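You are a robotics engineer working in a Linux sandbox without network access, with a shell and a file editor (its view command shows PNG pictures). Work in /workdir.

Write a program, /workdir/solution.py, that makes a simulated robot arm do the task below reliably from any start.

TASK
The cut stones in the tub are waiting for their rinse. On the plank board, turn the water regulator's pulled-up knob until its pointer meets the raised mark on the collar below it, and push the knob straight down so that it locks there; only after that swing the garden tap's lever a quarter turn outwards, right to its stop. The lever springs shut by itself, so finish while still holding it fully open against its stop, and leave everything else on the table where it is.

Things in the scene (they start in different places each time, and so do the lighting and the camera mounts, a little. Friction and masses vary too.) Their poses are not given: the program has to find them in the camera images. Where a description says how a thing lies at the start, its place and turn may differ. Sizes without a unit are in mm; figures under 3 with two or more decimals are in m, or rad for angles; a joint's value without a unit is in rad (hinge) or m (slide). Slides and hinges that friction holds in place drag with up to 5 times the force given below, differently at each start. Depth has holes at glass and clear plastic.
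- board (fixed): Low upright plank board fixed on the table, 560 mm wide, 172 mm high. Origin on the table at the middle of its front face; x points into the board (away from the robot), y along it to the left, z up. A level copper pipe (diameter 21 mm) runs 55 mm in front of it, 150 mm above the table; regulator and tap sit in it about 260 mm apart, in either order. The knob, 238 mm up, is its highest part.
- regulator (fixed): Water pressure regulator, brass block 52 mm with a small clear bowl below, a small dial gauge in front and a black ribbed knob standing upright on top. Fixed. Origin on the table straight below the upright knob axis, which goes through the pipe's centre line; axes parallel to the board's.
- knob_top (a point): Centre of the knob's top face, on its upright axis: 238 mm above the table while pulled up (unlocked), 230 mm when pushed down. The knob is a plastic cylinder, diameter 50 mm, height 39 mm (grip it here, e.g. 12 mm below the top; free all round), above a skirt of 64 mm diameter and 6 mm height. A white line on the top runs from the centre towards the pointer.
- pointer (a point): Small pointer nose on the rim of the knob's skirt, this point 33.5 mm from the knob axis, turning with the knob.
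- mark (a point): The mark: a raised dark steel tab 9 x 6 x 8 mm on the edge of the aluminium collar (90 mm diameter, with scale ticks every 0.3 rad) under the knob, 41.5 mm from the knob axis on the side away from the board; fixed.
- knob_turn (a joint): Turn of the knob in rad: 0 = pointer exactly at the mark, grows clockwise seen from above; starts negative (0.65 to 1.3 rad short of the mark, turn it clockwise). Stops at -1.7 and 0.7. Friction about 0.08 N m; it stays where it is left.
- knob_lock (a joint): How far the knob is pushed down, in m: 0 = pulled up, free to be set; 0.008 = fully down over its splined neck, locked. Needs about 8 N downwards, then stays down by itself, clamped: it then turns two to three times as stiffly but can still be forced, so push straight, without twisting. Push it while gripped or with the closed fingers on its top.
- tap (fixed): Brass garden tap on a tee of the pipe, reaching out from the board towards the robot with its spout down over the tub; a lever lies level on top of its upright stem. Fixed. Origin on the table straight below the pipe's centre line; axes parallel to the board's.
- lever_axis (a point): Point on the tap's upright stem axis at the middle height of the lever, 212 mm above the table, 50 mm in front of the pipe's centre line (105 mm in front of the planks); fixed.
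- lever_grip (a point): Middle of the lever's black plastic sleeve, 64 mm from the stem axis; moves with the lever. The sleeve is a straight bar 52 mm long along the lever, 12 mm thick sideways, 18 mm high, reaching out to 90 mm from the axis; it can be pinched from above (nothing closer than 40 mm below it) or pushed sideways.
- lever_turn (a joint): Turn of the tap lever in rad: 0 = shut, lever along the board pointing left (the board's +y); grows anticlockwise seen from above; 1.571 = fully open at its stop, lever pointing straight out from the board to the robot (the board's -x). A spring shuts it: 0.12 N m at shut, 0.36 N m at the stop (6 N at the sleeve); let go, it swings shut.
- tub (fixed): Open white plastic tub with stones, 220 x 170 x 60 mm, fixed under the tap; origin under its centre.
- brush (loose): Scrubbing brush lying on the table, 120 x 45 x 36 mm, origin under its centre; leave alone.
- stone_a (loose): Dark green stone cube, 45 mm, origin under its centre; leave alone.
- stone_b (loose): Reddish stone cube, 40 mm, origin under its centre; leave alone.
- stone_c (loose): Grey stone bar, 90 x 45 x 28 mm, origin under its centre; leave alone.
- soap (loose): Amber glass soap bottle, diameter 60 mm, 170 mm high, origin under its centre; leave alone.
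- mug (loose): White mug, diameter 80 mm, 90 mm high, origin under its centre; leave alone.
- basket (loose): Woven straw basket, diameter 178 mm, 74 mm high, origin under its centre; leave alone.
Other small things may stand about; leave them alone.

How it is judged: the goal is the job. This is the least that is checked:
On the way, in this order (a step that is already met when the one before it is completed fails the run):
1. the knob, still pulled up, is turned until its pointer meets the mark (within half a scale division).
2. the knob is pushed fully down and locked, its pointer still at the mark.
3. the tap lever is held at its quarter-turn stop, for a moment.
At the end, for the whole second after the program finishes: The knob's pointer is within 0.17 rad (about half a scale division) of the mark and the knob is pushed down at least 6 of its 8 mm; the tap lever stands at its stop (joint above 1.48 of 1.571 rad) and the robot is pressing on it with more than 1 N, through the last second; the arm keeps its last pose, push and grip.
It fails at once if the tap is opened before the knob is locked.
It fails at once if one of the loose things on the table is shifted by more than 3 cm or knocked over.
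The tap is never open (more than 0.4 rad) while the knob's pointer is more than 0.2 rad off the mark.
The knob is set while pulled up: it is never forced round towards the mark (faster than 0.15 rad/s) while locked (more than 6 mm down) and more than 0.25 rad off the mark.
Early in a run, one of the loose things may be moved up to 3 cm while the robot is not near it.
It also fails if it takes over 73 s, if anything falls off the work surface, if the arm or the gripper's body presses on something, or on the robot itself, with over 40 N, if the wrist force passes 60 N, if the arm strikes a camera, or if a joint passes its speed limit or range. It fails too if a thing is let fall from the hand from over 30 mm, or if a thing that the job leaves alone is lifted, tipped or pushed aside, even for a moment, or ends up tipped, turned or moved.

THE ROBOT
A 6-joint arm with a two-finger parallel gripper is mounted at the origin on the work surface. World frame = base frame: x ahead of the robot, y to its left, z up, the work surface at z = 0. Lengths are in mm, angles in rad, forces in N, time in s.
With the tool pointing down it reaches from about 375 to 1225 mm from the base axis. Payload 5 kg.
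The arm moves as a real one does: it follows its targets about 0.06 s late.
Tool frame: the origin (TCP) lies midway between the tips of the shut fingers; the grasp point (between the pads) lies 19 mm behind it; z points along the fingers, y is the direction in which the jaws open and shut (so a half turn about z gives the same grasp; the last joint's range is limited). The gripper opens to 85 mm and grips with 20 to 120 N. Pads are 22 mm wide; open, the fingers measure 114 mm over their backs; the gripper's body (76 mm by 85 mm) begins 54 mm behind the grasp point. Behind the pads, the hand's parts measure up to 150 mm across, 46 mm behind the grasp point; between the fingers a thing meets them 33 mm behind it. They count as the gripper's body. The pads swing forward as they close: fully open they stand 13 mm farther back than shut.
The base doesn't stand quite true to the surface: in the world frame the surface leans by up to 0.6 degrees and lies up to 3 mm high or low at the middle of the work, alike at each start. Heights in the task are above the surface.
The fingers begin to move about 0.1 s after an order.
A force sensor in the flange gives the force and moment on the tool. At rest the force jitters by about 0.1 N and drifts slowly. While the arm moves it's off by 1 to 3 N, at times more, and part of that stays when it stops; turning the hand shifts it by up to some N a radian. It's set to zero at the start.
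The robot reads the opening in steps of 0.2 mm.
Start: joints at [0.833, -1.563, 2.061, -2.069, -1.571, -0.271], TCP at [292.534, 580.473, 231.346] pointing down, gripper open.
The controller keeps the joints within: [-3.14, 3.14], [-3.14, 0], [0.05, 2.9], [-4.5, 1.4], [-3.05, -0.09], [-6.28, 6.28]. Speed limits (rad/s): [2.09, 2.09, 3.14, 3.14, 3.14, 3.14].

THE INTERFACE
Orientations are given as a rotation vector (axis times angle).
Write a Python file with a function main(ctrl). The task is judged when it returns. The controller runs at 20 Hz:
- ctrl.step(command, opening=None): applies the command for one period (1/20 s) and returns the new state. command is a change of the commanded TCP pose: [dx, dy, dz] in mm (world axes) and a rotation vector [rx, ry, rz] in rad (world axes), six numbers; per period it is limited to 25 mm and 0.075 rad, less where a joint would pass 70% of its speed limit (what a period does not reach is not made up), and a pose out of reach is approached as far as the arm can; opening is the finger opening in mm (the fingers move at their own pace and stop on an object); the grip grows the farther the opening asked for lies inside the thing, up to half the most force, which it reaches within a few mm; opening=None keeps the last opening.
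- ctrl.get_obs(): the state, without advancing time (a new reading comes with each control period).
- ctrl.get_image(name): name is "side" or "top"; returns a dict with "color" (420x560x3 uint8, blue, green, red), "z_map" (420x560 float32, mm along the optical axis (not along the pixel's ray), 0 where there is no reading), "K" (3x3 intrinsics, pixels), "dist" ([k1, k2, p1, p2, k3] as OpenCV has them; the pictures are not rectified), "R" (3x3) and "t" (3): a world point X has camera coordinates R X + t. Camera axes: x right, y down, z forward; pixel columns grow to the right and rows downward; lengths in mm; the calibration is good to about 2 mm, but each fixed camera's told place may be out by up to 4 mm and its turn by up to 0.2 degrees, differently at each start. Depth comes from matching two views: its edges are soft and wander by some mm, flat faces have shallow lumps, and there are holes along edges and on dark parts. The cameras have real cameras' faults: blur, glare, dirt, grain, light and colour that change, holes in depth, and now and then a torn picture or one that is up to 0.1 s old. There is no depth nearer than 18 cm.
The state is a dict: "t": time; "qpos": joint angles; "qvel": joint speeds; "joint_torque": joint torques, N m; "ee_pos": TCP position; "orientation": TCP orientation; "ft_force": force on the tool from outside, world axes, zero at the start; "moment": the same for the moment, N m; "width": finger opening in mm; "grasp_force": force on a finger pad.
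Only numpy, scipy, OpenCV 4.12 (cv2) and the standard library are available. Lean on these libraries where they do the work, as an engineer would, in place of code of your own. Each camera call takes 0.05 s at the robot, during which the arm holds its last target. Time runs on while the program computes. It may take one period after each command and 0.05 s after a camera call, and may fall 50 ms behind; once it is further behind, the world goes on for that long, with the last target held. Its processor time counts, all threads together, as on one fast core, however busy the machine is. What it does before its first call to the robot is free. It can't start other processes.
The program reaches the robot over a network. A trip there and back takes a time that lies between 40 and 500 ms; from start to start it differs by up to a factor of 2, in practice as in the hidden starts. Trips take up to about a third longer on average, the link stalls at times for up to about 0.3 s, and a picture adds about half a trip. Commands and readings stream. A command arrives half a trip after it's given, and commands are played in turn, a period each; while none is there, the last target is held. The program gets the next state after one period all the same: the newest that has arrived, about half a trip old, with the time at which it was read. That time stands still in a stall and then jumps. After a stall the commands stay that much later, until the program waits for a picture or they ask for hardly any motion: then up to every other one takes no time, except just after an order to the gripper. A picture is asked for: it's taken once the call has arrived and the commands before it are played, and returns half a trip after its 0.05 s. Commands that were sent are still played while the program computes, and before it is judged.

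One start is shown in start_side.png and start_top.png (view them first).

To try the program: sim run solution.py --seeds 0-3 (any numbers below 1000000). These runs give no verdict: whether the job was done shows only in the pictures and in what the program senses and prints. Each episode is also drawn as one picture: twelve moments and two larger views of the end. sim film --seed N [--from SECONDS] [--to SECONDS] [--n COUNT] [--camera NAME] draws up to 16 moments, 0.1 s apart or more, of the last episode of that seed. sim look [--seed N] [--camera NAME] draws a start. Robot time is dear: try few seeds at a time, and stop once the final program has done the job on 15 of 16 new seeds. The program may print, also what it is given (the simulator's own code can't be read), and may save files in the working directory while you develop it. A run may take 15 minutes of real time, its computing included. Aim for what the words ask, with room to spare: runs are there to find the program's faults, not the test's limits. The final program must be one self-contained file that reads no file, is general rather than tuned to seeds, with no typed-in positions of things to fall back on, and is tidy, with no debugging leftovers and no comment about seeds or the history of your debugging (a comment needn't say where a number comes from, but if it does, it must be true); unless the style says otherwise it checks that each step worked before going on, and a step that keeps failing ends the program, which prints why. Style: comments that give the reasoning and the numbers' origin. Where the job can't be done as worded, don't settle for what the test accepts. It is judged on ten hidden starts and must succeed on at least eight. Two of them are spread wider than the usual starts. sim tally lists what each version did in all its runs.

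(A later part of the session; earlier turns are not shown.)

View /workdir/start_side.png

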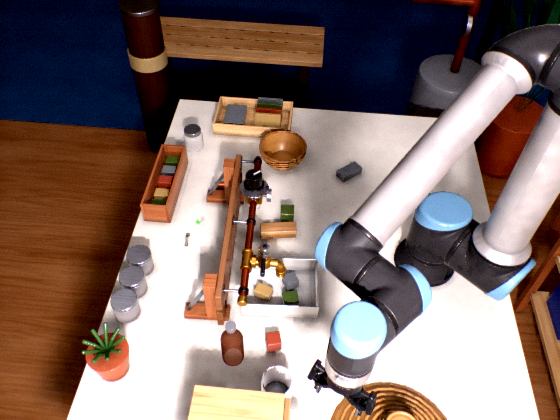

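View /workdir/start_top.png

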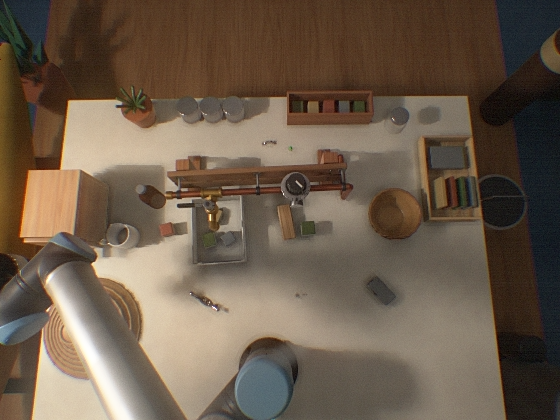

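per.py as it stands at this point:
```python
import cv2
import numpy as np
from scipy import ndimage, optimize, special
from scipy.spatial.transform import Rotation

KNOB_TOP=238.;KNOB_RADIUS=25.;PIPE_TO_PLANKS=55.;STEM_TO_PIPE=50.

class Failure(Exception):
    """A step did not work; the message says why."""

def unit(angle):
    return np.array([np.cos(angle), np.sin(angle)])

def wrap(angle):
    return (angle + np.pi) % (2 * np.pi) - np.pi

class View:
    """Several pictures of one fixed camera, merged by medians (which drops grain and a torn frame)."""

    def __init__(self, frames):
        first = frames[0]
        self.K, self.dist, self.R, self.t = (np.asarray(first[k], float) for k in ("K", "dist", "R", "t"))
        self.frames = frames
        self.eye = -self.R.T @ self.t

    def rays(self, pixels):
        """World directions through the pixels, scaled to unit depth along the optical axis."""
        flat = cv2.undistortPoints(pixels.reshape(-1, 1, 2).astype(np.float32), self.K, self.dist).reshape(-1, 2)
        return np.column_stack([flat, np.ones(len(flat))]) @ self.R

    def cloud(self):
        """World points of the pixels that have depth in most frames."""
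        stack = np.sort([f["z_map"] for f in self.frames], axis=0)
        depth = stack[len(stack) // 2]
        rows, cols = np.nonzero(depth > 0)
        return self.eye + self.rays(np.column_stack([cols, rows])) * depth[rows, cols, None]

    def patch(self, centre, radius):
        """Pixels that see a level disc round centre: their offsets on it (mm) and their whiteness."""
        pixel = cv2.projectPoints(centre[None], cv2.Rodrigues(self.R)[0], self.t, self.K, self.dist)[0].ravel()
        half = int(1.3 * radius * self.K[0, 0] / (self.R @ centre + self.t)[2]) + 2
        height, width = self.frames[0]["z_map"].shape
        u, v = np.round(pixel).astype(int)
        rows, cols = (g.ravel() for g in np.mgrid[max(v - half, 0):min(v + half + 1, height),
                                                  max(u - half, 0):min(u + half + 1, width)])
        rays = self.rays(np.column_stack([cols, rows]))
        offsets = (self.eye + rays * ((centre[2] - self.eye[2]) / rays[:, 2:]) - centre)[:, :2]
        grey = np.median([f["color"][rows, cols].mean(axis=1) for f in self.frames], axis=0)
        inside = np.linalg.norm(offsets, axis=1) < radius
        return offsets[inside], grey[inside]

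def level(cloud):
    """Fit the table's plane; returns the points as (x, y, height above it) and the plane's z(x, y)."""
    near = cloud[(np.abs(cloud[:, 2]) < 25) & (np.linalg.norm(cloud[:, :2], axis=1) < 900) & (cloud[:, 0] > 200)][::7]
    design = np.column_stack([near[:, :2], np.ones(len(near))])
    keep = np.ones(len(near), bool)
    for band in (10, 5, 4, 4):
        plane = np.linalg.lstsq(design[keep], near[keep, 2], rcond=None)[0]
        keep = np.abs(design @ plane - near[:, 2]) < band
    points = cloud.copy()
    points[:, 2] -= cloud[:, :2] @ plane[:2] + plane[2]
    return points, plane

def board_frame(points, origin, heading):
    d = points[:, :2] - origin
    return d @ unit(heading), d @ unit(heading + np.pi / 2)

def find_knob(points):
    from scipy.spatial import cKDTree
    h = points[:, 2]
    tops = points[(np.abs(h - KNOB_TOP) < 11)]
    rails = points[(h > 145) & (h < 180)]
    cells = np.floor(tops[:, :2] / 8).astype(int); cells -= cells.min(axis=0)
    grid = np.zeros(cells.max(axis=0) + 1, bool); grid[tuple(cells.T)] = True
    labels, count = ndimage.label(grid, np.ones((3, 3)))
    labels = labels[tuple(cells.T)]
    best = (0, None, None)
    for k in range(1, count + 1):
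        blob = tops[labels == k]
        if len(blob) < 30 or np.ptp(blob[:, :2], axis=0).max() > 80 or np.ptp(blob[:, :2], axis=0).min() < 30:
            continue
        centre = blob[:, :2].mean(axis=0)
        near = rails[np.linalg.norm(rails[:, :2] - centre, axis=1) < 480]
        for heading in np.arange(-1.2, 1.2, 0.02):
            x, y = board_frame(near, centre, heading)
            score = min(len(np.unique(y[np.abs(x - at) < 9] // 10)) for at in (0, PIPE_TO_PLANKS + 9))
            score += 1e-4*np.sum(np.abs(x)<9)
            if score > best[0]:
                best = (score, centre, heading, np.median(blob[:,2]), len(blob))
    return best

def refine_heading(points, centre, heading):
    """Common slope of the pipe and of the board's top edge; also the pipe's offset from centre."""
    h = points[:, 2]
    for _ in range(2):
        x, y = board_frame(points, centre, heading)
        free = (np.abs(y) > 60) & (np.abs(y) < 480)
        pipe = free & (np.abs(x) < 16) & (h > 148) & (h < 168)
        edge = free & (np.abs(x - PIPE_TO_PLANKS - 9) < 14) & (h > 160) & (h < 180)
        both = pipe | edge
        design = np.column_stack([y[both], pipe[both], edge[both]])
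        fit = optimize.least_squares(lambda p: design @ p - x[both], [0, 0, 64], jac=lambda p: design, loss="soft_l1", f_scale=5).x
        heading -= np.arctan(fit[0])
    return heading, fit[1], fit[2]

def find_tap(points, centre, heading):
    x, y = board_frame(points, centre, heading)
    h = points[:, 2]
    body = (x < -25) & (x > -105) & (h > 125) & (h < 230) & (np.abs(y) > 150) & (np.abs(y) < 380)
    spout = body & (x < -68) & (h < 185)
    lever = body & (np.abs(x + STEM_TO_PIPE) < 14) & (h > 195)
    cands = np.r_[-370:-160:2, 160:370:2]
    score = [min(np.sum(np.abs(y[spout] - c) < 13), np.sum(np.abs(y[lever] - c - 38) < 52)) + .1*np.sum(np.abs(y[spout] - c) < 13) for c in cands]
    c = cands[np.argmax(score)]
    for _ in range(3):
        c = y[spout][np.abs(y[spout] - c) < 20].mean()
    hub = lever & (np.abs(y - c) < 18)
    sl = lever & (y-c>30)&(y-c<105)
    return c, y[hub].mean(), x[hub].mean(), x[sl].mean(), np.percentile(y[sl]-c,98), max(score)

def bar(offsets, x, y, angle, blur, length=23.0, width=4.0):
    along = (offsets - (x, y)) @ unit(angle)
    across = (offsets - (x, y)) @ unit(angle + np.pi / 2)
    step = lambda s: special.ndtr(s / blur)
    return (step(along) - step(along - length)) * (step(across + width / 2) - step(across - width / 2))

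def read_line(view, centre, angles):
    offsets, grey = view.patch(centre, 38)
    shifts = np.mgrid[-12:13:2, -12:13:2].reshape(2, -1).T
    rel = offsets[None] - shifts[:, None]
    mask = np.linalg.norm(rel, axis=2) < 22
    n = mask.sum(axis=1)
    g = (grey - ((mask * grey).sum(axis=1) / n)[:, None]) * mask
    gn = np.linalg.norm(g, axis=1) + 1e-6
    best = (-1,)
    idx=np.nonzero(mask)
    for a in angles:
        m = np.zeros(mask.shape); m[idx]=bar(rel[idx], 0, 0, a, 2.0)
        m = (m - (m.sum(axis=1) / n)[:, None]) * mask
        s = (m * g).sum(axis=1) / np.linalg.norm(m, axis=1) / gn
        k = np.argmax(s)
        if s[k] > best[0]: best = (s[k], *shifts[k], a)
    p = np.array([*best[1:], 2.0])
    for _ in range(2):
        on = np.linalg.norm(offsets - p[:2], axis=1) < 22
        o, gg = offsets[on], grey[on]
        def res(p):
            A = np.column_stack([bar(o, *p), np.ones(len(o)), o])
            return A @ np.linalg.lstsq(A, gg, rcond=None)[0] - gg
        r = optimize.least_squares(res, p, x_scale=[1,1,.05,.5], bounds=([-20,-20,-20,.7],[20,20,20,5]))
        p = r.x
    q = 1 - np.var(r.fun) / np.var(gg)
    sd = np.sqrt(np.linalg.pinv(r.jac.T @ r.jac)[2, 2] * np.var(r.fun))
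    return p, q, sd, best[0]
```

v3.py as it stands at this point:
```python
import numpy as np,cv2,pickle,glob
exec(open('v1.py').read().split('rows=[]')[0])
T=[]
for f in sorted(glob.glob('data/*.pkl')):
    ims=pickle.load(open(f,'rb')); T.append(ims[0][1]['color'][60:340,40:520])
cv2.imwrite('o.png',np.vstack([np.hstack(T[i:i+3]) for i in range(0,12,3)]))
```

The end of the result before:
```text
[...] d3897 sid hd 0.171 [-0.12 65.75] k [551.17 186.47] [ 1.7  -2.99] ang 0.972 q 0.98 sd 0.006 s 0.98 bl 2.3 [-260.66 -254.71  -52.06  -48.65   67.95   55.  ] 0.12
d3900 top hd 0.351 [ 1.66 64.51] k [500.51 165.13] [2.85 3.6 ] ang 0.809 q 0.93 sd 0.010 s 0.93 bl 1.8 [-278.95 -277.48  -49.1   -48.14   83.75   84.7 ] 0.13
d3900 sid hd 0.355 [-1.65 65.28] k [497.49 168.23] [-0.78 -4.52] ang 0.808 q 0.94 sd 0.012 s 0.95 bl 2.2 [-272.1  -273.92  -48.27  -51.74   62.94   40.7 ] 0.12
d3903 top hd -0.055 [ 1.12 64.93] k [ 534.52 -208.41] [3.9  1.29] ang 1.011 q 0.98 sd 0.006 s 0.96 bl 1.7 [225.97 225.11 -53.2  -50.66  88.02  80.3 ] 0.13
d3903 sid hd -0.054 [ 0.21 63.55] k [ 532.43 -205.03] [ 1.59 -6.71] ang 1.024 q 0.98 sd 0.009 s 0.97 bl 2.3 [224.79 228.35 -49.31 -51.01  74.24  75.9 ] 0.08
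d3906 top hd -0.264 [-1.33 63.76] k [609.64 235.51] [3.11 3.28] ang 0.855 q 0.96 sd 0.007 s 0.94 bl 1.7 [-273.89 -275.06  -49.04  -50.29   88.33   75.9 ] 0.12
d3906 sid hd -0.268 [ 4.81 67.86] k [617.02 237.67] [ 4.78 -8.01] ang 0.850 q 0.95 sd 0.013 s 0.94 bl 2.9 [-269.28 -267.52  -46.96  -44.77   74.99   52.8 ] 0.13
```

```bash
cd /workdir; cat > head.py <<'E'
"""Set the regulator's knob to its mark, push it down to lock it, then hold the tap's lever open.

The cameras give the places to some mm and the pointer's angle; touch does the rest, because the arm
is stiff and a few mm of error in a grip or a push make large forces. Units: mm, rad, N, s.
"""
from dataclasses import dataclass

import cv2
import numpy as np
from scipy import ndimage, optimize, special
from scipy.spatial.transform import Rotation

# Sizes from the task description; heights are above the table.
KNOB_TOP = 238.0
KNOB_DIAMETER = 50.0
LOCK_TRAVEL = 8.0
PIPE_TO_STEM = 50.0
LEVER_HEIGHT = 212.0
SLEEVE_RADIUS = 64.0
SLEEVE_THICKNESS = 12.0
QUARTER_TURN = np.pi / 2
PERIOD = 0.05

# Sizes read off the camera pictures.
PIPE_TO_BOARD_TOP = 64.0  # pipe's centre line to the middle of the board's top edge
LINE_LENGTH, LINE_WIDTH = 23.0, 4.0  # the white line on the knob


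class Failure(Exception):
    """A step did not work; the message says why."""


def unit(angle):
    return np.array([np.cos(angle), np.sin(angle)])


def wrap(angle):
    return (angle + np.pi) % (2 * np.pi) - np.pi


# ---------------------------------------------------------------- seeing

class View:
    """A few pictures of one fixed camera, merged by medians, which drops grain and a torn frame."""

    def __init__(self, frames):
        self.frames = frames
        self.K, self.dist, self.R, self.t = (np.asarray(frames[0][k], float) for k in ("K", "dist", "R", "t"))
        self.eye = -self.R.T @ self.t

    def rays(self, cols, rows):
        """World directions through the pixels, scaled to unit depth along the optical axis."""
        pixels = np.column_stack([cols, rows]).astype(np.float32)[:, None]
        flat = cv2.undistortPoints(pixels, self.K, self.dist)[:, 0]
        return np.column_stack([flat, np.ones(len(flat))]) @ self.R

    def cloud(self):
        """World points of the pixels that have depth in most of the frames."""
        depth = np.sort([f["z_map"] for f in self.frames], axis=0)[len(self.frames) // 2]
        rows, cols = np.nonzero(depth > 0)
        return self.eye + self.rays(cols, rows) * depth[rows, cols, None]

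    def patch(self, centre, radius):
        """The pixels that see a level disc round centre: their offsets on it and their brightness."""
        u, v = cv2.projectPoints(centre[None], cv2.Rodrigues(self.R)[0], self.t, self.K, self.dist)[0].ravel()
        half = 1.3 * radius * self.K[0, 0] / (self.R @ centre + self.t)[2]
        rows, cols = np.indices(self.frames[0]["z_map"].shape)
        rows, cols = np.nonzero((np.abs(rows - v) < half) & (np.abs(cols - u) < half))
        if len(rows) == 0:
            return np.empty((0, 2)), np.empty(0)
        rays = self.rays(cols, rows)
        offsets = (self.eye + rays * (centre[2] - self.eye[2]) / rays[:, 2:] - centre)[:, :2]
        grey = np.median([f["color"][rows, cols].mean(axis=1) for f in self.frames], axis=0)
        inside = np.linalg.norm(offsets, axis=1) < radius
        return offsets[inside], grey[inside]


def take_views(ctrl, count):
    """Alternating the cameras spreads each one's frames out in time."""
    frames = [[ctrl.get_image(name) for name in ("top", "side")] for _ in range(count)]
    return [View(list(one_camera)) for one_camera in zip(*frames)]


def level(cloud):
    """Fit the table's plane z = (x, y, 1) . plane; returns points as (x, y, height above it), and the plane."""
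    near = cloud[(np.abs(cloud[:, 2]) < 25) & (cloud[:, 0] > 200) & (np.linalg.norm(cloud[:, :2], axis=1) < 900)][::7]
    design = np.column_stack([near[:, :2], np.ones(len(near))])
    keep = np.ones(len(near), bool)
    for band in (10, 5, 4, 4):
        plane = np.linalg.lstsq(design[keep], near[keep, 2], rcond=None)[0]
        keep = np.abs(design @ plane - near[:, 2]) < band
    points = cloud.copy()
    points[:, 2] -= cloud[:, :2] @ plane[:2] + plane[2]
    return points[(points[:, 2] > 100) & (points[:, 2] < 260)], plane


def board_axes(points, origin, heading):
    """Coordinates into the board and along it to the left; heading is the direction into the board."""
    offsets = points[:, :2] - origin
    return offsets @ unit(heading), offsets @ unit(heading + QUARTER_TURN)


def find_knob(points):
    """Rough knob centre and board heading: the knob-sized blob with the pipe under it and the board behind."""
    height = points[:, 2]
    tops = points[np.abs(height - KNOB_TOP) < 11, :2]
    rails = points[(height > 145) & (height < 180)]
    if len(tops) == 0:
        raise Failure("nothing as high as the knob is in view")
    cells = ((tops - tops.min(axis=0)) // 8).astype(int)
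    grid = np.zeros(cells.max(axis=0) + 1, bool)
    grid[tuple(cells.T)] = True
    labels, count = ndimage.label(grid, np.ones((3, 3)))
    labels = labels[tuple(cells.T)]
    found = []
    for label in range(1, count + 1):
        blob = tops[labels == label]
        size = np.ptp(blob, axis=0)
        if len(blob) < 30 or size.min() < 30 or size.max() > 95:
            continue
        centre = blob.mean(axis=0)
        near = rails[np.linalg.norm(rails[:, :2] - centre, axis=1) < 480]
        for heading in np.arange(-1.2, 1.2, 0.02):
            x, y = board_axes(near, centre, heading)
            strips = [np.abs(x - at) < 9 for at in (0, PIPE_TO_BOARD_TOP)]
            length = 10 * min(len(np.unique(y[strip] // 10)) for strip in strips)
            if length > 300:  # over half of the 560 mm board
                found.append((sum(strip.sum() for strip in strips) * length, centre, heading))
    if not found:
        raise Failure("found no knob with a pipe under it and a board behind it")
    return max(found, key=lambda entry: entry[0])[1:]


def refine_heading(points, knob, heading):
    """Fit two parallel lines, to the pipe and to the board's top edge."""
    height = points[:, 2]
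    for _ in range(2):
        x, y = board_axes(points, knob, heading)
        clear = (np.abs(y) > 60) & (np.abs(y) < 480)
        pipe = clear & (np.abs(x) < 16) & (height > 148) & (height < 168)
        edge = clear & (np.abs(x - PIPE_TO_BOARD_TOP) < 14) & (height > 160) & (height < 180)
        used = pipe | edge
        design = np.column_stack([y[used], pipe[used], edge[used]])
        fit = optimize.least_squares(lambda p: design @ p - x[used], [0, 0, PIPE_TO_BOARD_TOP],
                                     jac=lambda p: design.copy(), loss="soft_l1", f_scale=5)
        heading -= np.arctan(fit.x[0])
    return heading


def find_tap(points, knob, heading):
    """The tap's place along the pipe, from the knob: a narrow spout, a lever above it and pipe behind it."""
    x, y = board_axes(points, knob, heading)
    height = points[:, 2]
    pipe = y[(np.abs(x) < 14) & (height > 145) & (height < 175)]
    spout = y[(x < -68) & (x > -105) & (height > 125) & (height < 185)]
    lever = y[(np.abs(x + PIPE_TO_STEM) < 14) & (height > 195) & (height < 230)]
    ahead = y[(x < -75) & (x > -130) & (height > 190)]  # free above a spout, filled by a tall box

    def near(values, centre, reach):
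        return values[np.abs(values - centre) < reach]

    def score(at):
        parts = near(spout, at, 13), near(lever, at + 38, 52), near(pipe, at, 30)
        return min(map(len, parts)) + 0.2 * len(parts[0]) - len(near(ahead, at + 30, 60))

    # "About 260 mm apart, in either order", with a wide allowance.
    place = max(np.r_[-370:-150:2, 150:370:2], key=score)
    if score(place) < 20:
        raise Failure("found no tap on the pipe")
    for _ in range(3):
        place = np.concatenate([near(spout, place, 20), near(lever, place, 16)]).mean()
    return place


def line_picture(offsets, x, y, angle, blur):
    """How a blurred white line that starts at (x, y) would look at these offsets, from 0 to 1."""
    along, across = (offsets - (x, y)) @ unit(angle), (offsets - (x, y)) @ unit(angle + QUARTER_TURN)
    return ((special.ndtr(along / blur) - special.ndtr((along - LINE_LENGTH) / blur))
            * (special.ndtr((across + LINE_WIDTH / 2) / blur) - special.ndtr((across - LINE_WIDTH / 2) / blur)))


@dataclass
class Line:
    start: np.ndarray  # the knob's centre as this camera has it
    angle: float
    spread: float  # standard error of the angle


def read_line(view, centre, mark):
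    """Fit the white line on the knob's top near centre; None if this camera does not show it clearly.

    A pixel covers about 3 mm there, so a model is fitted to the raw pixels' brightness, and only to
    those on the black top, well inside its rim.
    """
    face = KNOB_DIAMETER / 2 - 3
    offsets, grey = view.patch(centre, face + 18)
    if len(grey) < 100:
        return None

    # Coarse search by normalised correlation, over the camera's error and the knob's range (-1.7 to 0.7).
    shifts = np.mgrid[-12:13:2, -12:13:2].reshape(2, -1).T
    relative = offsets - shifts[:, None]
    on_face = np.linalg.norm(relative, axis=2) < face
    seen, counts = relative[on_face], np.maximum(on_face.sum(axis=1, keepdims=True), 1)

    def normalised(values):
        values = (values - (values * on_face).sum(axis=1, keepdims=True) / counts) * on_face
        return values / (np.linalg.norm(values, axis=1, keepdims=True) + 1e-9)

    picture, model, scores = normalised(grey), np.zeros(on_face.shape), []
    angles = mark + np.arange(-0.75, 1.8, 0.15)
    for angle in angles:
        model[on_face] = line_picture(seen, 0, 0, angle, 2.0)
        scores.append((normalised(model) * picture).sum(axis=1))
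    best_angle, best_shift = np.unravel_index(np.argmax(scores), np.shape(scores))

    guess = np.array([*shifts[best_shift], angles[best_angle], 2.0])
    for _ in range(2):
        used = np.linalg.norm(offsets - guess[:2], axis=1) < face

        def misfit(p):
            # Contrast, background and a slope of glare are linear, so they are solved for directly.
            design = np.column_stack([line_picture(offsets[used], *p), np.ones(used.sum()), offsets[used]])
            return design @ np.linalg.lstsq(design, grey[used], rcond=None)[0] - grey[used]

        fit = optimize.least_squares(misfit, guess, x_scale=[1, 1, 0.05, 0.5], max_nfev=30,
                                     bounds=([-20, -20, -np.inf, 0.7], [20, 20, np.inf, 5]))
        guess = fit.x
    spread = np.sqrt(np.linalg.pinv(fit.jac.T @ fit.jac)[2, 2] * np.var(fit.fun))
    if np.max(scores) < 0.7 or np.var(fit.fun) > 0.3 * np.var(grey[used]) or spread > 0.05:
        return None
    return Line(centre[:2] + guess[:2], guess[2], spread)


def turn_left(lines, mark):
    """The clockwise turn that would bring the pointer to the mark, from the cameras that saw the line."""
    lines = [line for line in lines if line]
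    if not lines:
        raise Failure("neither camera shows the knob's white line")
    turns = [wrap(line.angle - mark) for line in lines]
    if np.ptp(turns) > 0.15:
        raise Failure("the cameras disagree about the knob's white line")
    return np.average(turns, weights=[1 / (line.spread ** 2 + 0.01 ** 2) for line in lines])


@dataclass
class Scene:
    knob: np.ndarray  # x, y of the knob's axis
    heading: float  # direction into the board
    tap_along: float  # tap's place along the pipe, to the left of the knob
    table: np.ndarray  # the table's plane
    knob_in_views: list  # centre of the knob's top as each camera has it, with that camera's error
    turn: float  # clockwise turn from the pointer to the mark

    @property
    def mark(self):
        """The mark is too faint to measure well, but it lies straight out from the board."""
        return self.heading + np.pi

    @property
    def stem(self):
        return self.knob - PIPE_TO_STEM * unit(self.heading) + self.tap_along * unit(self.heading + QUARTER_TURN)

    def above(self, xy, height):
        return np.array([*xy, height + self.table @ [*xy, 1]])


def survey(views):
    clouds, planes = zip(*(level(view.cloud()) for view in views))
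    rough, heading = find_knob(np.vstack(clouds))
    centres = [np.array([*rough, KNOB_TOP + plane @ [*rough, 1]]) for plane in planes]
    lines = [read_line(view, centre, heading + np.pi) for view, centre in zip(views, centres)]
    turn_left(lines, heading + np.pi)  # fails unless the line was seen

    # The white line starts on the knob's axis. Each camera has its own error of some mm, so its
    # points are shifted until both have that axis in the same place.
    knob = np.mean([line.start for line in lines if line], axis=0)
    for cloud, centre, line in zip(clouds, centres, lines):
        if line:
            cloud[:, :2] += knob - line.start
            centre[:2] = line.start
    points = np.vstack(clouds)
    heading = refine_heading(points, knob, heading)
    return Scene(knob, heading, find_tap(points, knob, heading), np.mean(planes, axis=0), centres,
                 turn_left(lines, heading + np.pi))
E
cat > t3.py <<'E'
from head import *
import pickle,glob,time
np.set_printoptions(precision=1,suppress=True,linewidth=200)
for f in sorted(glob.glob('data/*.pkl')):
    ims=pickle.load(open(f,'rb'))
    V=[View([i for k,i in ims if k==n][:3]) for n in('top','side')]
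    out=f[5:11]
    for vs in (V,V[:1],V[1:]):
        t=time.time()
        try: s=survey(vs); out+=' | %s hd %.3f tap %.1f turn %.3f %.2fs'%(s.knob,s.heading,s.tap_along,s.turn,time.time()-t)
        except Failure as e: out+=' | '+str(e)
    print(out)
E
python3 t3.py
cat > arm0.py <<'E'

def tool_down(jaw):
    y=np.array([*unit(jaw),0]);z=np.array([0,0,-1.]);return Rotation.from_matrix(np.column_stack([np.cross(y,z),y,z]))
class Arm:
    def __init__(s,ctrl):
        s.ctrl=ctrl;s.obs=ctrl.get_obs();s.pos=np.array(s.obs['ee_pos']);s.rot=Rotation.from_rotvec(s.obs['orientation'])
        y=s.rot.apply([0,1,0]);s.jaw=np.arctan2(y[1],y[0]);s.v=False;s.op=85
    def send(s,pos,jaw,op=None):
        r=tool_down(jaw)
        if op is not None:s.op=op
        s.obs=s.ctrl.step([*(pos-s.pos),*(r*s.rot.inv()).as_rotvec()],op);s.pos,s.rot,s.jaw=np.array(pos),r,jaw
        o=s.obs
        if s.v: print('%.2f'%o['t'],'cmd',s.pos,'err',o['ee_pos']-s.pos,'F',o['ft_force'],'M',o['moment'],'op %.1f w %.1f g %.1f'%(s.op,o['width'],o['grasp_force']))
    def move(s,pos,jaw,T):
        n=int(T/.05);p0,j0=s.pos.copy(),s.jaw
        for i in range(1,n+1):
            u=(1-np.cos(np.pi*i/n))/2;s.send(p0+(pos-p0)*u,j0+(jaw-j0)*u)
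    def wait(s,n,op=None):
        for i in range(n):s.send(s.pos,s.jaw,op if i==0 else None)
def main(ctrl):
    np.set_printoptions(precision=2,suppress=True,linewidth=200)
    S=survey(take_views(ctrl,3));print(S)
    a=Arm(ctrl)
    a.move(a.pos+[0,0,90],a.jaw,.8)
    a.move(S.above(S.knob,300),S.heading,2.5)
    a.move(S.above(S.knob,211),S.heading,1.2);a.wait(10,68);a.wait(5)
    a.v=True;F0=a.obs['ft_force'].copy()
    w=68
    while w>47 and np.linalg.norm(a.obs['ft_force']-F0)<8: w-=.5;a.wait(1,w)
    a.wait(10);a.wait(10,85);a.v=False
    a.move(S.above(S.knob,255),S.heading,1);a.wait(20,0)
    a.move(S.above(S.knob,244),S.heading,.6);a.wait(8);a.v=True;F0=a.obs['ft_force'].copy()
    z=a.pos[2]
    while a.pos[2]>z-22 and np.linalg.norm(a.obs['ft_force']-F0)<40: a.send(a.pos-[0,0,.2],a.jaw)
    a.wait(8);a.move(a.pos+[0,0,10],a.jaw,.6)
E
cat head.py arm0.py > p0.py; sim run p0.py --seeds 0
```

```text
c0_882 | [ 572.8 -158.1] hd 0.172 tap 274.2 turn 0.975 0.19s | [ 570.4 -156.7] hd 0.176 tap 273.7 turn 0.959 0.10s | [ 575.4 -159.5] hd 0.171 tap 275.3 turn 0.997 0.08s
c1_884 | [592.9 -77.1] hd -0.132 tap 262.7 turn 1.083 0.20s | [591.9 -79.2] hd -0.134 tap 259.2 turn 1.078 0.11s | [594. -75.] hd -0.128 tap 266.6 turn 1.087 0.09s
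c2_881 | [ 510.9 -189.7] hd -0.264 tap 274.0 turn 0.796 0.18s | [ 511.7 -190.2] hd -0.263 tap 271.1 turn 0.797 0.10s | [ 510.3 -189.1] hd -0.265 tap 277.3 turn 0.792 0.08s
c3_880 | [552. -84.] hd -0.145 tap 259.9 turn 0.715 0.19s | [555.2 -82.3] hd -0.147 tap 255.7 turn 0.714 0.10s | [548.8 -85.7] hd -0.143 tap 264.8 turn 0.718 0.09s
d2606. | [ 610.1 -114. ] hd -0.171 tap 253.8 turn 1.175 0.18s | [ 611.5 -113.9] hd -0.171 tap 251.4 turn 1.179 0.10s | [ 608.7 -114. ] hd -0.171 tap 257.1 turn 1.170 0.09s
d2607. | [587.6 284.3] hd 0.012 tap -235.4 turn 0.986 0.20s | [587.9 280.9] hd 0.011 tap -237.7 turn 0.975 0.10s | [587.3 287.6] hd 0.014 tap -232.3 turn 0.990 0.11s
d2608. | [576.7 195. ] hd -0.235 tap -280.4 turn 0.715 0.20s | [576.6 193.2] hd -0.230 tap -282.6 turn 0.705 0.10s | [576.8 196.8] hd -0.240 tap -274.7 turn 0.723 0.10s
d2610. | [582.5  20.4] hd 0.182 tap 277.0 turn 0.812 0.19s | [581.5  20.4] hd 0.181 tap 273.0 turn 0.818 0.10s | [583.5  20.4] hd 0.187 tap 282.1 turn 0.798 0.09s
d3897. | [552.9 186. ] hd 0.170 tap -256.3 turn 0.971 0.19s | [554.6 185.6] hd 0.171 tap -256.1 turn 0.971 0.10s | [550.8 186. ] hd 0.171 tap -256.7 turn 0.987 0.09s
d3900. | [499.  166.7] hd 0.350 tap -276.8 turn 0.810 0.19s | [500.5 165.1] hd 0.350 tap -278.3 turn 0.810 0.10s | [497.5 168.2] hd 0.358 tap -273.1 turn 0.801 0.10s
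d3903. | [ 533.5 -206.7] hd -0.055 tap 225.9 turn 1.017 0.18s | [ 534.5 -208.4] hd -0.055 tap 225.4 turn 1.011 0.10s | [ 532.4 -205. ] hd -0.054 tap 226.5 turn 1.024 0.09s
d3906. | [613.3 236.6] hd -0.266 tap -272.0 turn 0.854 0.19s | [609.6 235.5] hd -0.264 tap -274.5 turn 0.855 0.09s | [617.  237.7] hd -0.268 tap -268.2 turn 0.851 0.11s
seed 0: ran (18.57 s, 0.17 s of it while the program computed)
  peaks (forces smoothed over 0.04 s; joint_speed as a share of its limit): {'wrist_N': 50.06, 'joint_speed': 0.46}
  printed:
    Scene(knob=array([552.  , -84.03]), heading=np.float64(-0.14450084339772704), tap_along=np.float64(259.9311259561136), table=array([-0.  ,  0.01,  0.1 ]), knob_in_views=[array([555.23, -82.27, 237.88]), array([548.77, -85.8 , 232.19])], turn=np.float64(0.7149653113679362))
    6.92 cmd [552.   -84.03 208.  ] err [0.01 0.01 0.02] F [-2.94  0.49  0.01] M [-0.    0.11  0.01] op 67.5 w 68.0 g 0.0
    6.97 cmd [552.   -84.03 208.  ] err [0.03 0.01 0.03] F [-2.91  0.39  0.13] M [-0.    0.11 -0.  ] op 67.0 w 68.0 g 0.0
    7.03 cmd [552.   -84.03 208.  ] err [0.01 0.02 0.  ] F [-2.82  0.37  0.04] M [0.01 0.11 0.03] op 66.5 w 68.0 g 0.0
    7.08 cmd [552.   -84.03 208.  ] err [ 0.02 -0.01  0.02] F [-2.86  0.32  0.13] M [0.01 0.1  0.01] op 66.0 w 68.0 g 0.0
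    7.12 cmd [552.   -84.03 208.  ] err [0.02 0.01 0.01] F [-2.99  0.13  0.09] M [-0.01  0.1   0.01] op 65.5 w 67.9 g 0.0
    7.17 cmd [552.   -84.03 208.  ] err [0.01 0.   0.01] F [-3.03  0.49 -0.02] M [0.02 0.08 0.01] op 65.0 w 67.3 g 0.0
    7.22 cmd [552.   -84.03 208.  ] err [0.01 0.01 0.01] F [-2.98  0.37  0.18] M [ 0.01  0.1  -0.01] op 64.5 w 66.8 g 0.0
    7.28 cmd [552.   -84.03 208.  ] err [0.01 0.02 0.  ] F [-2.86  0.39 -0.03] M [0.   0.11 0.01] op 64.0 w 66.2 g 0.0
    7.33 cmd [552.   -84.03 208.  ] err [0.02 0.02 0.02] F [-2.79  0.4   0.21] M [ 0.01  0.11 -0.01] op 63.5 w 65.9 g 0.0
    7.38 cmd [552.   -84.03 208.  ] err [0.01 0.   0.02] F [-2.59  0.35  0.05] M [-0.01  0.1   0.02] op 63.0 w 65.3 g 0.0
    7.42 cmd [552.   -84.03 208.  ] err [0.02 0.01 0.03] F [-2.97  0.35 -0.08] M [0.01 0.11 0.01] op 62.5 w 64.8 g 0.0
    7.47 cmd [552.   -84.03 208.  ] err [0.   0.02 0.01] F [-2.84  0.35 -0.03] M [-0.   0.1  0. ] op 62.0 w 64.3 g 0.0
    7.53 cmd [552.   -84.03 208.  ] err [0.02 0.01 0.03] F [-2.89  0.31  0.05] M [-0.    0.09  0.01] op 61.5 w 63.7 g 0.0
    7.58 cmd [552.   -84.03 208.  ] err [0.   0.02 0.02] F [-2.88  0.39  0.1 ] M [0.01 0.09 0.02] op 61.0 w 63.4 g 0.0
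    7.62 cmd [552.   -84.03 208.  ] err [0.01 0.02 0.01] F [-2.97  0.38 -0.13] M [0.03 0.1  0.02] op 60.5 w 62.8 g 0.0
    7.67 cmd [552.   -84.03 208.  ] err [0.01 0.01 0.01] F [-2.92  0.33  0.14] M [-0.    0.1   0.01] op 60.0 w 62.3 g 0.0
    7.72 cmd [552.   -84.03 208.  ] err [0.02 0.01 0.03] F [-3.03  0.27  0.12] M [ 0.    0.11 -0.  ] op 59.5 w 61.7 g 0.0
    7.78 cmd [552.   -84.03 208.  ] err [0.01 0.01 0.02] F [-2.89  0.38  0.09] M [0.01 0.09 0.01] op 59.0 w 61.4 g 0.0
    7.83 cmd [552.   -84.03 208.  ] err [ 0.    0.01 -0.  ] F [-2.91  0.36  0.04] M [-0.    0.09  0.01] op 58.5 w 60.8 g 0.0
    7.88 cmd [552.   -84.03 208.  ] err [0.01 0.01 0.01] F [-2.85  0.51 -0.13] M [0.02 0.1  0.01] op 58.0 w 60.3 g 0.0
    7.92 cmd [552.   -84.03 208.  ] err [0.02 0.01 0.02] F [-2.88  0.42  0.18] M [-0.   0.1  0. ] op 57.5 w 59.8 g 0.0
    7.97 cmd [552.   -84.03 208.  ] err [0.01 0.01 0.01] F [-2.99  0.3   0.  ] M [-0.    0.11 -0.01] op 57.0 w 59.2 g 0.0
    8.03 cmd [552.   -84.03 208.  ] err [0.01 0.01 0.02] F [-2.84  0.2   0.1 ] M [0.01 0.11 0.01] op 56.5 w 58.9 g 0.0
    8.07 cmd [552.   -84.03 208.  ] err [0.02 0.02 0.02] F [-2.7   0.53  0.07] M [0.01 0.1  0.01] op 56.0 w 58.3 g 0.0
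    8.12 cmd [552.   -84.03 208.  ] err [0.01 0.01 0.01] F [-2.92  0.4   0.06] M [-0.01  0.09 -0.01] op 55.5 w 57.8 g 0.0
    8.18 cmd [552.   -84.03 208.  ] err [0.01 0.01 0.  ] F [-2.77  0.48  0.11] M [-0.02  0.1   0.02] op 55.0 w 57.2 g 0.0
    8.22 cmd [552.   -84.03 208.  ] err [0.01 0.02 0.01] F [-2.8   0.27  0.19] M [0.02 0.1  0.02] op 54.5 w 56.9 g 0.0
    8.28 cmd [552.   -84.03 208.  ] err [0.01 0.03 0.  ] F [-2.73  0.45 -0.02] M [-0.    0.12  0.  ] op 54.0 w 56.3 g 0.0
    8.32 cmd [552.   -84.03 208.  ] err [ 0.    0.02 -0.  ] F [-2.85  0.09  0.07] M [-0.    0.1   0.02] op 53.5 w 55.8 g 0.0
    8.38 cmd [552.   -84.03 208.  ] err [0.01 0.01 0.02] F [-2.77  0.39 -0.21] M [-0.    0.1   0.01] op 53.0 w 55.3 g 0.0
    8.43 cmd [552.   -84.03 208.  ] err [0.01 0.01 0.  ] F [-2.8   0.33  0.03] M [0.01 0.09 0.01] op 52.5 w 54.7 g 0.0
    8.47 cmd [552.   -84.03 208.  ] err [0.01 0.01 0.01] F [-2.86  0.33  0.25] M [0.02 0.11 0.01] op 52.0 w 54.4 g 0.0
    8.53 cmd [552.   -84.03 208.  ] err [0.03 0.01 0.02] F [-3.03  0.38  0.12] M [0.   0.1  0.01] op 51.5 w 53.8 g 0.0
    8.57 cmd [552.   -84.03 208.  ] err [0.01 0.01 0.  ] F [-2.9   0.29  0.08] M [0.   0.1  0.01] op 51.0 w 53.3 g 0.0
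    8.62 cmd [552.   -84.03 208.  ] err [0.01 0.01 0.01] F [-2.81  0.27  0.06] M [0.02 0.1  0.  ] op 50.5 w 52.7 g 0.0
    8.68 cmd [552.   -84.03 208.  ] err [0.   0.02 0.01] F [-4.23  0.51  1.44] M [0.07 0.53 0.01] op 50.0 w 52.4 g 0.8
    8.72 cmd [552.   -84.03 208.  ] err [-0.06  0.01  0.02] F [-9.06  1.57  6.73] M [0.36 2.07 0.02] op 49.5 w 51.8 g 3.3
    8.78 cmd [552.   -84.03 208.  ] err [-0.15  0.01  0.07] F [-13.04   2.36  10.74] M [ 0.61  3.33 -0.01] op 49.5 w 51.5 g 5.5
    8.82 cmd [552.   -84.03 208.  ] err [-0.25  0.02  0.1 ] F [-15.7    2.77  10.93] M [ 0.73  3.93 -0.01] op 49.5 w 50.9 g 6.6
    8.88 cmd [552.   -84.03 208.  ] err [-0.37  0.06  0.04] F [-17.45   2.61  10.9 ] M [ 0.71  4.43 -0.01] op 49.5 w 50.4 g 7.5
    8.93 cmd [552.   -84.03 208.  ] err [-0.5   0.1  -0.06] F [-19.23   2.63  11.45] M [0.71 4.9  0.02] op 49.5 w 50.0 g 8.3
    8.97 cmd [552.   -84.03 208.  ] err [-0.61  0.12 -0.14] F [-18.54   2.02  11.09] M [0.62 4.69 0.01] op 49.5 w 49.7 g 11.1
    9.03 cmd [552.   -84.03 208.  ] err [-0.59  0.11 -0.1 ] F [-18.75   2.32  11.15] M [0.62 4.74 0.03] op 49.5 w 49.7 g 11.2
    9.07 cmd [552.   -84.03 208.  ] err [-0.59  0.12 -0.11] F [-18.72   2.33  11.15] M [0.62 4.75 0.  ] op 49.5 w 49.7 g 11.2
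    9.12 cmd [552.   -84.03 208.  ] err [-0.61  0.11 -0.13] F [-18.78   2.47  11.27] M [0.65 4.72 0.02] op 49.5 w 49.7 g 11.2
    9.18 cmd [552.   -84.03 208.  ] err [-0.6   0.11 -0.13] F [-18.81   2.28  11.18] M [ 0.67  4.74 -0.  ] op 49.5 w 49.7 g 11.2
    9.22 cmd [552.   -84.03 208.  ] err [-0.61  0.1  -0.14] F [-18.8    2.17  10.98] M [ 0.64  4.73 -0.  ] op 49.5 w 49.7 g 11.2
    9.28 cmd [552.   -84.03 208.  ] err [-0.6   0.11 -0.13] F [-18.73   2.47  11.2 ] M [0.65 4.72 0.01] op 85.0 w 49.7 g 11.2
    9.32 cmd [552.   -84.03 208.  ] err [-0.6   0.11 -0.13] F [-18.8    2.41  11.07] M [ 0.64  4.74 -0.  ] op 85.0 w 49.7 g 11.2
    9.38 cmd [552.   -84.03 208.  ] err [-0.6   0.1  -0.13] F [-18.64   2.4   11.12] M [0.64 4.74 0.01] op 85.0 w 49.7 g 11.2
    9.43 cmd [552.   -84.03 208.  ] err [-0.61  0.11 -0.12] F [-18.75   2.34  11.09] M [0.65 4.72 0.02] op 85.0 w 49.7 g 11.2
    9.47 cmd [552.   -84.03 208.  ] err [-0.59  0.1  -0.12] F [-11.45   0.99   2.66] M [0.24 2.52 0.02] op 85.0 w 50.2 g 4.3
    9.53 cmd [552.   -84.03 208.  ] err [-0.2   0.08 -0.05] F [-2.69  0.2   0.06] M [0.01 0.08 0.01] op 85.0 w 56.9 g 0.0
    9.57 cmd [552.   -84.03 208.  ] err [-0.03  0.03  0.03] F [-2.93  0.08  0.02] M [ 0.01  0.1  -0.  ] op 85.0 w 64.1 g 0.0
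    9.62 cmd [552.   -84.03 208.  ] err [0.   0.02 0.03] F [-2.88  0.18  0.27] M [-0.02  0.11 -0.  ] op 85.0 w 71.1 g 0.0
    9.68 cmd [552.   -84.03 208.  ] err [0.   0.02 0.01] F [-3.18 -0.11  0.08] M [-0.    0.13  0.02] op 85.0 w 77.8 g 0.0
    9.72 cmd [552.   -84.03 208.  ] err [0.01 0.   0.01] F [-3.19  0.06  0.11] M [0.01 0.11 0.02] op 85.0 w 84.1 g 0.0
    12.72 cmd [552.   -84.03 240.8 ] err [0.02 0.   0.2 ] F [-2.95  0.43  0.22] M [0.02 0.11 0.  ] op 0.0 w 0.0 g 0.0
    12.78 cmd [552.   -84.03 240.6 ] err [0.   0.01 0.41] F [-3.05  0.28  0.1 ] M [0.   0.1  0.01] op 0.0 w 0.0 g 0.0
    12.82 cmd [552.   -84.03 240.4 ] err [0.01 0.02 0.6 ] F [-2.83  0.35  0.1 ] M [0.01 0.09 0.  ] op 0.0 w 0.0 g 0.0
    12.88 cmd [552.   -84.03 240.2 ] err [0.03 0.01 0.77] F [-3.04  0.42  0.29] M [0.01 0.11 0.01] op 0.0 w 0.0 g 0.0
    12.93 cmd [552.   -84.03 240.  ] err [0.02 0.   0.8 ] F [-2.9   0.08  0.1 ] M [0.01 0.1  0.01] op 0.0 w 0.0 g 0.0
    12.97 cmd [552.   -84.03 239.8 ] err [0.02 0.02 0.78] F [-2.71  0.05  0.28] M [0.   0.11 0.01] op 0.0 w 0.0 g 0.0
    13.03 cmd [552.   -84.03 239.6 ] err [0.02 0.02 0.79] F [-2.75 -0.23  0.13] M [-0.01  0.1   0.02] op 0.0 w 0.0 g 0.0
    13.07 cmd [552.   -84.03 239.4 ] err [0.01 0.02 0.78] F [-2.51  0.19  0.08] M [0.01 0.11 0.  ] op 0.0 w 0.0 g 0.0
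    13.12 cmd [552.   -84.03 239.2 ] err [0.01 0.01 0.78] F [-2.86  0.15  0.45] M [-0.    0.09 -0.  ] op 0.0 w 0.0 g 0.0
    13.18 cmd [552.   -84.03 239.  ] err [0.   0.02 0.77] F [-2.88  0.23  0.3 ] M [-0.    0.11  0.02] op 0.0 w 0.0 g 0.0
    13.22 cmd [552.   -84.03 238.8 ] err [0.02 0.01 0.8 ] F [-2.99 -0.1   0.27] M [-0.02  0.11  0.  ] op 0.0 w 0.0 g 0.0
    13.28 cmd [552.   -84.03 238.6 ] err [0.01 0.01 0.77] F [-3.    0.07 -0.19] M [-0.01  0.09  0.01] op 0.0 w 0.0 g 0.0
    13.32 cmd [552.   -84.03 238.4 ] err [0.   0.02 0.78] F [-3.04 -0.26  0.11] M [0.   0.1  0.01] op 0.0 w 0.0 g 0.0
    13.38 cmd [552.   -84.03 238.2 ] err [0.03 0.01 0.79] F [-3.01  0.16  0.11] M [0.   0.09 0.03] op 0.0 w 0.0 g 0.0
    13.43 cmd [552.   -84.03 238.  ] err [0.01 0.   0.78] F [-3.19  0.3   0.39] M [-0.01  0.12  0.02] op 0.0 w 0.0 g 0.0
    13.47 cmd [552.   -84.03 237.8 ] err [0.02 0.01 0.78] F [-3.53  0.16  0.27] M [-0.    0.12  0.02] op 0.0 w 0.0 g 0.0
    13.53 cmd [552.   -84.03 237.6 ] err [0.02 0.02 0.79] F [-3.34  0.29  0.32] M [-0.    0.12  0.01] op 0.0 w 0.0 g 0.0
    13.57 cmd [552.   -84.03 237.4 ] err [0.01 0.01 0.78] F [-3.18  0.08  0.01] M [-0.    0.13  0.02] op 0.0 w 0.0 g 0.0
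    13.62 cmd [552.   -84.03 237.2 ] err [0.05 0.   0.82] F [-3.79  0.39  3.26] M [0.13 0.27 0.01] op 0.0 w 0.0 g 1.5
    13.68 cmd [552.   -84.03 237.  ] err [ 0.15 -0.05  1.  ] F [-4.73  1.05  5.88] M [0.29 0.59 0.02] op 0.0 w 0.0 g 2.9
    13.72 cmd [552.   -84.03 236.8 ] err [ 0.22 -0.08  1.15] F [-5.98  1.33  8.37] M [0.4  0.88 0.01] op 0.0 w 0.0 g 4.1
    13.78 cmd [552.   -84.03 236.6 ] err [ 0.29 -0.1   1.3 ] F [-6.55  1.85 10.96] M [0.56 1.15 0.02] op 0.0 w 0.0 g 5.4
    13.82 cmd [552.   -84.03 236.4 ] err [ 0.34 -0.13  1.42] F [-7.13  2.08 11.21] M [0.6  1.31 0.02] op 0.0 w 0.0 g 5.5
    13.88 cmd [552.   -84.03 236.2 ] err [ 0.35 -0.12  1.45] F [-7.28  2.31 11.3 ] M [0.62 1.32 0.01] op 0.0 w 0.0 g 5.5
    13.93 cmd [552.   -84.03 236.  ] err [ 0.35 -0.12  1.45] F [-7.2   1.99 11.44] M [0.6  1.3  0.02] op 0.0 w 0.0 g 5.5
    13.97 cmd [552.   -84.03 235.8 ] err [ 0.35 -0.11  1.46] F [-7.7   2.27 11.79] M [0.62 1.31 0.02] op 0.0 w 0.0 g 5.5
    14.03 cmd [552.   -84.03 235.6 ] err [ 0.35 -0.13  1.48] F [-7.36  2.25 11.24] M [0.63 1.34 0.01] op 0.0 w 0.0 g 5.5
    14.07 cmd [552.   -84.03 235.4 ] err [ 0.36 -0.11  1.48] F [-7.1   2.47 11.37] M [0.63 1.33 0.01] op 0.0 w 0.0 g 5.5
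    14.12 cmd [552.   -84.03 235.2 ] err [ 0.35 -0.13  1.48] F [-7.26  2.47 11.24] M [0.64 1.31 0.01] op 0.0 w 0.0 g 5.5
    14.18 cmd [552.   -84.03 235.  ] err [ 0.35 -0.13  1.48] F [-7.32  2.56 11.35] M [0.65 1.32 0.01] op 0.0 w 0.0 g 5.5
    14.22 cmd [552.   -84.03 234.8 ] err [ 0.35 -0.12  1.47] F [-7.16  2.58 11.25] M [0.65 1.32 0.02] op 0.0 w 0.0 g 5.5
    14.28 cmd [552.   -84.03 234.6 ] err [ 0.34 -0.12  1.46] F [-7.21  2.21 11.27] M [0.62 1.31 0.03] op 0.0 w 0.0 g 5.5
    14.32 cmd [552.   -84.03 234.4 ] err [ 0.34 -0.13  1.46] F [-7.11  2.43 11.18] M [0.62 1.32 0.01] op 0.0 w 0.0 g 5.5
    14.38 cmd [552.   -84.03 234.2 ] err [ 0.36 -0.12  1.47] F [-7.17  2.14 11.43] M [0.62 1.33 0.  ] op 0.0 w 0.0 g 5.5
    14.43 cmd [552.   -84.03 234.  ] err [ 0.35 -0.12  1.47] F [-7.17  2.17 11.1 ] M [0.62 1.32 0.02] op 0.0 w 0.0 g 5.5
    14.47 cmd [552.   -84.03 233.8 ] err [ 0.35 -0.13  1.47] F [-7.07  2.13 11.33] M [0.64 1.33 0.02] op 0.0 w 0.0 g 5.5
    14.53 cmd [552.   -84.03 233.6 ] err [ 0.34 -0.12  1.46] F [-7.17  2.23 11.52] M [0.64 1.33 0.02] op 0.0 w 0.0 g 5.5
    14.57 cmd [552.   -84.03 233.4 ] err [ 0.34 -0.13  1.46] F [-7.15  2.05 11.39] M [0.64 1.31 0.01] op 0.0 w 0.0 g 5.5
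    14.62 cmd [552.   -84.03 233.2 ] err [ 0.34 -0.12  1.47] F [-7.17  1.89 10.99] M [0.64 1.32 0.01] op 0.0 w 0.0 g 5.5
    14.68 cmd [552.   -84.03 233.  ] err [ 0.35 -0.13  1.46] F [-7.04  2.23 10.96] M [0.65 1.32 0.02] op 0.0 w 0.0 g 5.5
    14.72 cmd [552.   -84.03 232.8 ] err [ 0.35 -0.11  1.46] F [-7.19  2.04 11.08] M [0.62 1.31 0.01] op 0.0 w 0.0 g 5.5
    14.78 cmd [552.   -84.03 232.6 ] err [ 0.35 -0.12  1.48] F [-6.92  2.21 11.22] M [0.64 1.32 0.01] op 0.0 w 0.0 g 5.5
    14.82 cmd [552.   -84.03 232.4 ] err [ 0.35 -0.12  1.46] F [-7.2   2.34 11.18] M [0.65 1.3  0.01] op 0.0 w 0.0 g 5.5
    14.88 cmd [552.   -84.03 232.2 ] err [ 0.35 -0.12  1.47] F [-6.99  2.03 10.98] M [0.65 1.31 0.01] op 0.0 w 0.0 g 5.5
    14.93 cmd [552.   -84.03 232.  ] err [ 0.34 -0.12  1.45] F [-6.88  1.99 11.01] M [0.65 1.32 0.01] op 0.0 w 0.0 g 5.5
    14.97 cmd [552.   -84.03 231.8 ] err [ 0.35 -0.13  1.46] F [-7.18  2.41 11.42] M [0.65 1.33 0.02] op 0.0 w 0.0 g 5.7
    15.03 cmd [552.   -84.03 231.6 ] err [ 0.37 -0.12  1.5 ] F [-7.35  2.24 11.75] M [0.69 1.37 0.01] op 0.0 w 0.0 g 5.8
    15.07 cmd [552.   -84.03 231.4 ] err [ 0.37 -0.13  1.5 ] F [-7.45  2.41 12.38] M [0.7 1.4 0. ] op 0.0 w 0.0 g 6.0
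    15.12 cmd [552.   -84.03 231.2 ] err [ 0.37 -0.13  1.52] F [-7.73  2.52 12.5 ] M [0.71 1.44 0.02] op 0.0 w 0.0 g 6.1
    15.18 cmd [552.   -84.03 231.  ] err [ 0.39 -0.14  1.53] F [-7.74  2.53 12.85] M [0.72 1.47 0.01] op 0.0 w 0.0 g 6.2
    15.22 cmd [552.   -84.03 230.8 ] err [ 0.39 -0.12  1.54] F [-7.77  2.57 13.18] M [0.75 1.5  0.02] op 0.0 w 0.0 g 6.3
    15.28 cmd [552.   -84.03 230.6 ] err [ 0.4  -0.15  1.57] F [-7.69  2.43 13.11] M [0.74 1.53 0.  ] op 0.0 w 0.0 g 6.4
    15.32 cmd [552.   -84.03 230.4 ] err [ 0.42 -0.15  1.58] F [-7.98  2.56 13.17] M [ 0.75  1.54 -0.  ] op 0.0 w 0.0 g 6.5
    15.38 cmd [552.   -84.03 230.2 ] err [ 0.41 -0.14  1.58] F [-7.79  2.38 13.4 ] M [0.78 1.56 0.01] op 0.0 w 0.0 g 6.6
    15.43 cmd [552.   -84.03 230.  ] err [ 0.41 -0.15  1.58] F [-7.76  2.54 13.62] M [0.77 1.59 0.03] op 0.0 w 0.0 g 6.6
    15.47 cmd [552.   -84.03 229.8 ] err [ 0.41 -0.15  1.59] F [-8.08  2.48 13.29] M [0.77 1.58 0.02] op 0.0 w 0.0 g 6.6
    15.53 cmd [552.   -84.03 229.6 ] err [ 0.42 -0.15  1.6 ] F [-8.27  2.48 13.28] M [0.78 1.59 0.01] op 0.0 w 0.0 g 6.6
    15.57 cmd [552.   -84.03 229.4 ] err [ 0.42 -0.14  1.6 ] F [-8.1   2.23 13.65] M [0.78 1.58 0.01] op 0.0 w 0.0 g 6.6
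    15.62 cmd [552.   -84.03 229.2 ] err [ 0.41 -0.14  1.61] F [-7.48  2.73 13.42] M [0.78 1.58 0.03] op 0.0 w 0.0 g 6.6
    15.68 cmd [552.   -84.03 229.  ] err [ 0.41 -0.15  1.59] F [-7.39  2.55 13.38] M [0.8  1.57 0.01] op 0.0 w 0.0 g 6.6
    15.72 cmd [552.   -84.03 228.8 ] err [ 0.47 -0.16  1.67] F [-8.79  3.33 17.49] M [1.   1.95 0.01] op 0.0 w 0.0 g 8.6
    15.78 cmd [552.   -84.03 228.6 ] err [ 0.53 -0.2   1.81] F [-9.91  3.98 19.51] M [1.12 2.24 0.01] op 0.0 w 0.0 g 9.8
    15.82 cmd [552.   -84.03 228.4 ] err [ 0.61 -0.24  1.96] F [-10.92   4.37  22.01] M [1.26 2.51 0.04] op 0.0 w 0.0 g 11.0
    15.88 cmd [552.   -84.03 228.2 ] err [ 0.69 -0.25  2.12] F [-11.9    4.78  24.69] M [1.41 2.79 0.01] op 0.0 w 0.0 g 12.2
    15.93 cmd [552.   -84.03 228.  ] err [ 0.75 -0.28  2.25] F [-12.77   5.45  26.6 ] M [1.54 3.06 0.02] op 0.0 w 0.0 g 13.3
    15.97 cmd [552.   -84.03 227.8 ] err [ 0.83 -0.32  2.39] F [-13.87   6.09  29.29] M [1.66 3.32 0.03] op 0.0 w 0.0 g 14.5
    16.02 cmd [552.   -84.03 227.6 ] err [ 0.9  -0.35  2.54] F [-14.52   6.    31.77] M [1.79 3.58 0.01] op 0.0 w 0.0 g 15.7
    16.07 cmd [552.   -84.03 227.4 ] err [ 0.98 -0.39  2.7 ] F [-15.54   6.66  34.21] M [1.91 3.84 0.03] op 0.0 w 0.0 g 16.8
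    16.12 cmd [552.   -84.03 227.2 ] err [ 1.05 -0.43  2.84] F [-16.29   7.14  36.23] M [2.04 4.13 0.03] op 0.0 w 0.0 g 18.0
    16.18 cmd [552.   -84.03 227.  ] err [ 1.12 -0.44  2.97] F [-17.47   7.55  38.87] M [2.18 4.38 0.03] op 0.0 w 0.0 g 19.1
    16.23 cmd [552.   -84.03 227.  ] err [ 1.2  -0.48  2.92] F [-18.09   7.88  40.94] M [2.29 4.63 0.01] op 0.0 w 0.0 g 20.3
    16.27 cmd [552.   -84.03 227.  ] err [ 1.28 -0.5   2.87] F [-19.1    8.26  43.65] M [2.42 4.89 0.02] op 0.0 w 0.0 g 21.4
    16.32 cmd [552.   -84.03 227.  ] err [ 1.34 -0.52  2.81] F [-19.95   8.59  45.94] M [2.52 5.09 0.03] op 0.0 w 0.0 g 22.5
    16.38 cmd [552.   -84.03 227.  ] err [ 1.42 -0.57  2.82] F [-20.8    8.75  46.72] M [2.59 5.29 0.01] op 0.0 w 0.0 g 23.0
    16.43 cmd [552.   -84.03 227.  ] err [ 1.43 -0.57  2.82] F [-20.55   8.91  46.43] M [2.55 5.25 0.03] op 0.0 w 0.0 g 22.8
    16.48 cmd [552.   -84.03 227.  ] err [ 1.43 -0.57  2.83] F [-20.48   8.97  46.13] M [2.56 5.2  0.02] op 0.0 w 0.0 g 22.7
    16.52 cmd [552.   -84.03 227.  ] err [ 1.42 -0.57  2.83] F [-20.43   8.91  46.24] M [2.55 5.2  0.03] op 0.0 w 0.0 g 22.6
    16.57 cmd [552.   -84.03 227.  ] err [ 1.43 -0.56  2.83] F [-20.41   8.81  46.05] M [2.54 5.2  0.01] op 0.0 w 0.0 g 22.6
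    16.62 cmd [552.   -84.03 227.2 ] err [ 1.42 -0.57  2.62] F [-20.35   8.76  46.08] M [2.55 5.2  0.03] op 0.0 w 0.0 g 22.6
    16.68 cmd [552.   -84.03 227.79] err [ 1.42 -0.58  2.03] F [-20.32   8.76  46.15] M [2.55 5.2  0.01] op 0.0 w 0.0 g 22.6
    16.73 cmd [552.   -84.03 228.72] err [ 1.42 -0.57  1.1 ] F [-20.32   8.85  45.97] M [2.56 5.2  0.02] op 0.0 w 0.0 g 22.6
    16.77 cmd [552.   -84.03 229.92] err [ 1.39 -0.56 -0.08] F [-19.94   8.56  44.35] M [2.47 5.08 0.01] op 0.0 w 0.0 g 21.7
    16.82 cmd [552.   -84.03 231.29] err [ 1.26 -0.5  -1.33] F [-17.83   7.65  38.15] M [ 2.19  4.52 -0.  ] op 0.0 w 0.0 g 18.7
    16.88 cmd [552.   -84.03 232.71] err [ 1.03 -0.38 -2.53] F [-14.19   5.7   26.84] M [1.66 3.49 0.01] op 0.0 w 0.0 g 13.1
    16.93 cmd [552.   -84.03 234.07] err [ 0.67 -0.23 -3.59] F [-9.41  3.19 12.78] M [0.99 2.14 0.01] op 0.0 w 0.0 g 6.4
    16.98 cmd [552.   -84.03 235.27] err [ 0.25 -0.06 -4.4 ] F [-3.23 -0.16 -0.55] M [-0.01  0.11  0.02] op 0.0 w 0.0 g 0.0
    17.02 cmd [552.   -84.03 236.2 ] err [ 0.02  0.03 -4.49] F [-3.16  0.11  0.33] M [0.02 0.13 0.02] op 0.0 w 0.0 g 0.0
    17.07 cmd [552.   -84.03 236.79] err [ 0.01  0.02 -3.81] F [-2.58  0.08  0.37] M [0.02 0.1  0.  ] op 0.0 w 0.0 g 0.0
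    17.12 cmd [552.   -84.03 237.  ] err [ 0.01  0.01 -2.72] F [-3.11  0.39  0.77] M [-0.01  0.1   0.01] op 0.0 w 0.0 g 0.0
seed 0 drawn, picture: /workdir/pics/film_13_0.png
1 run
```

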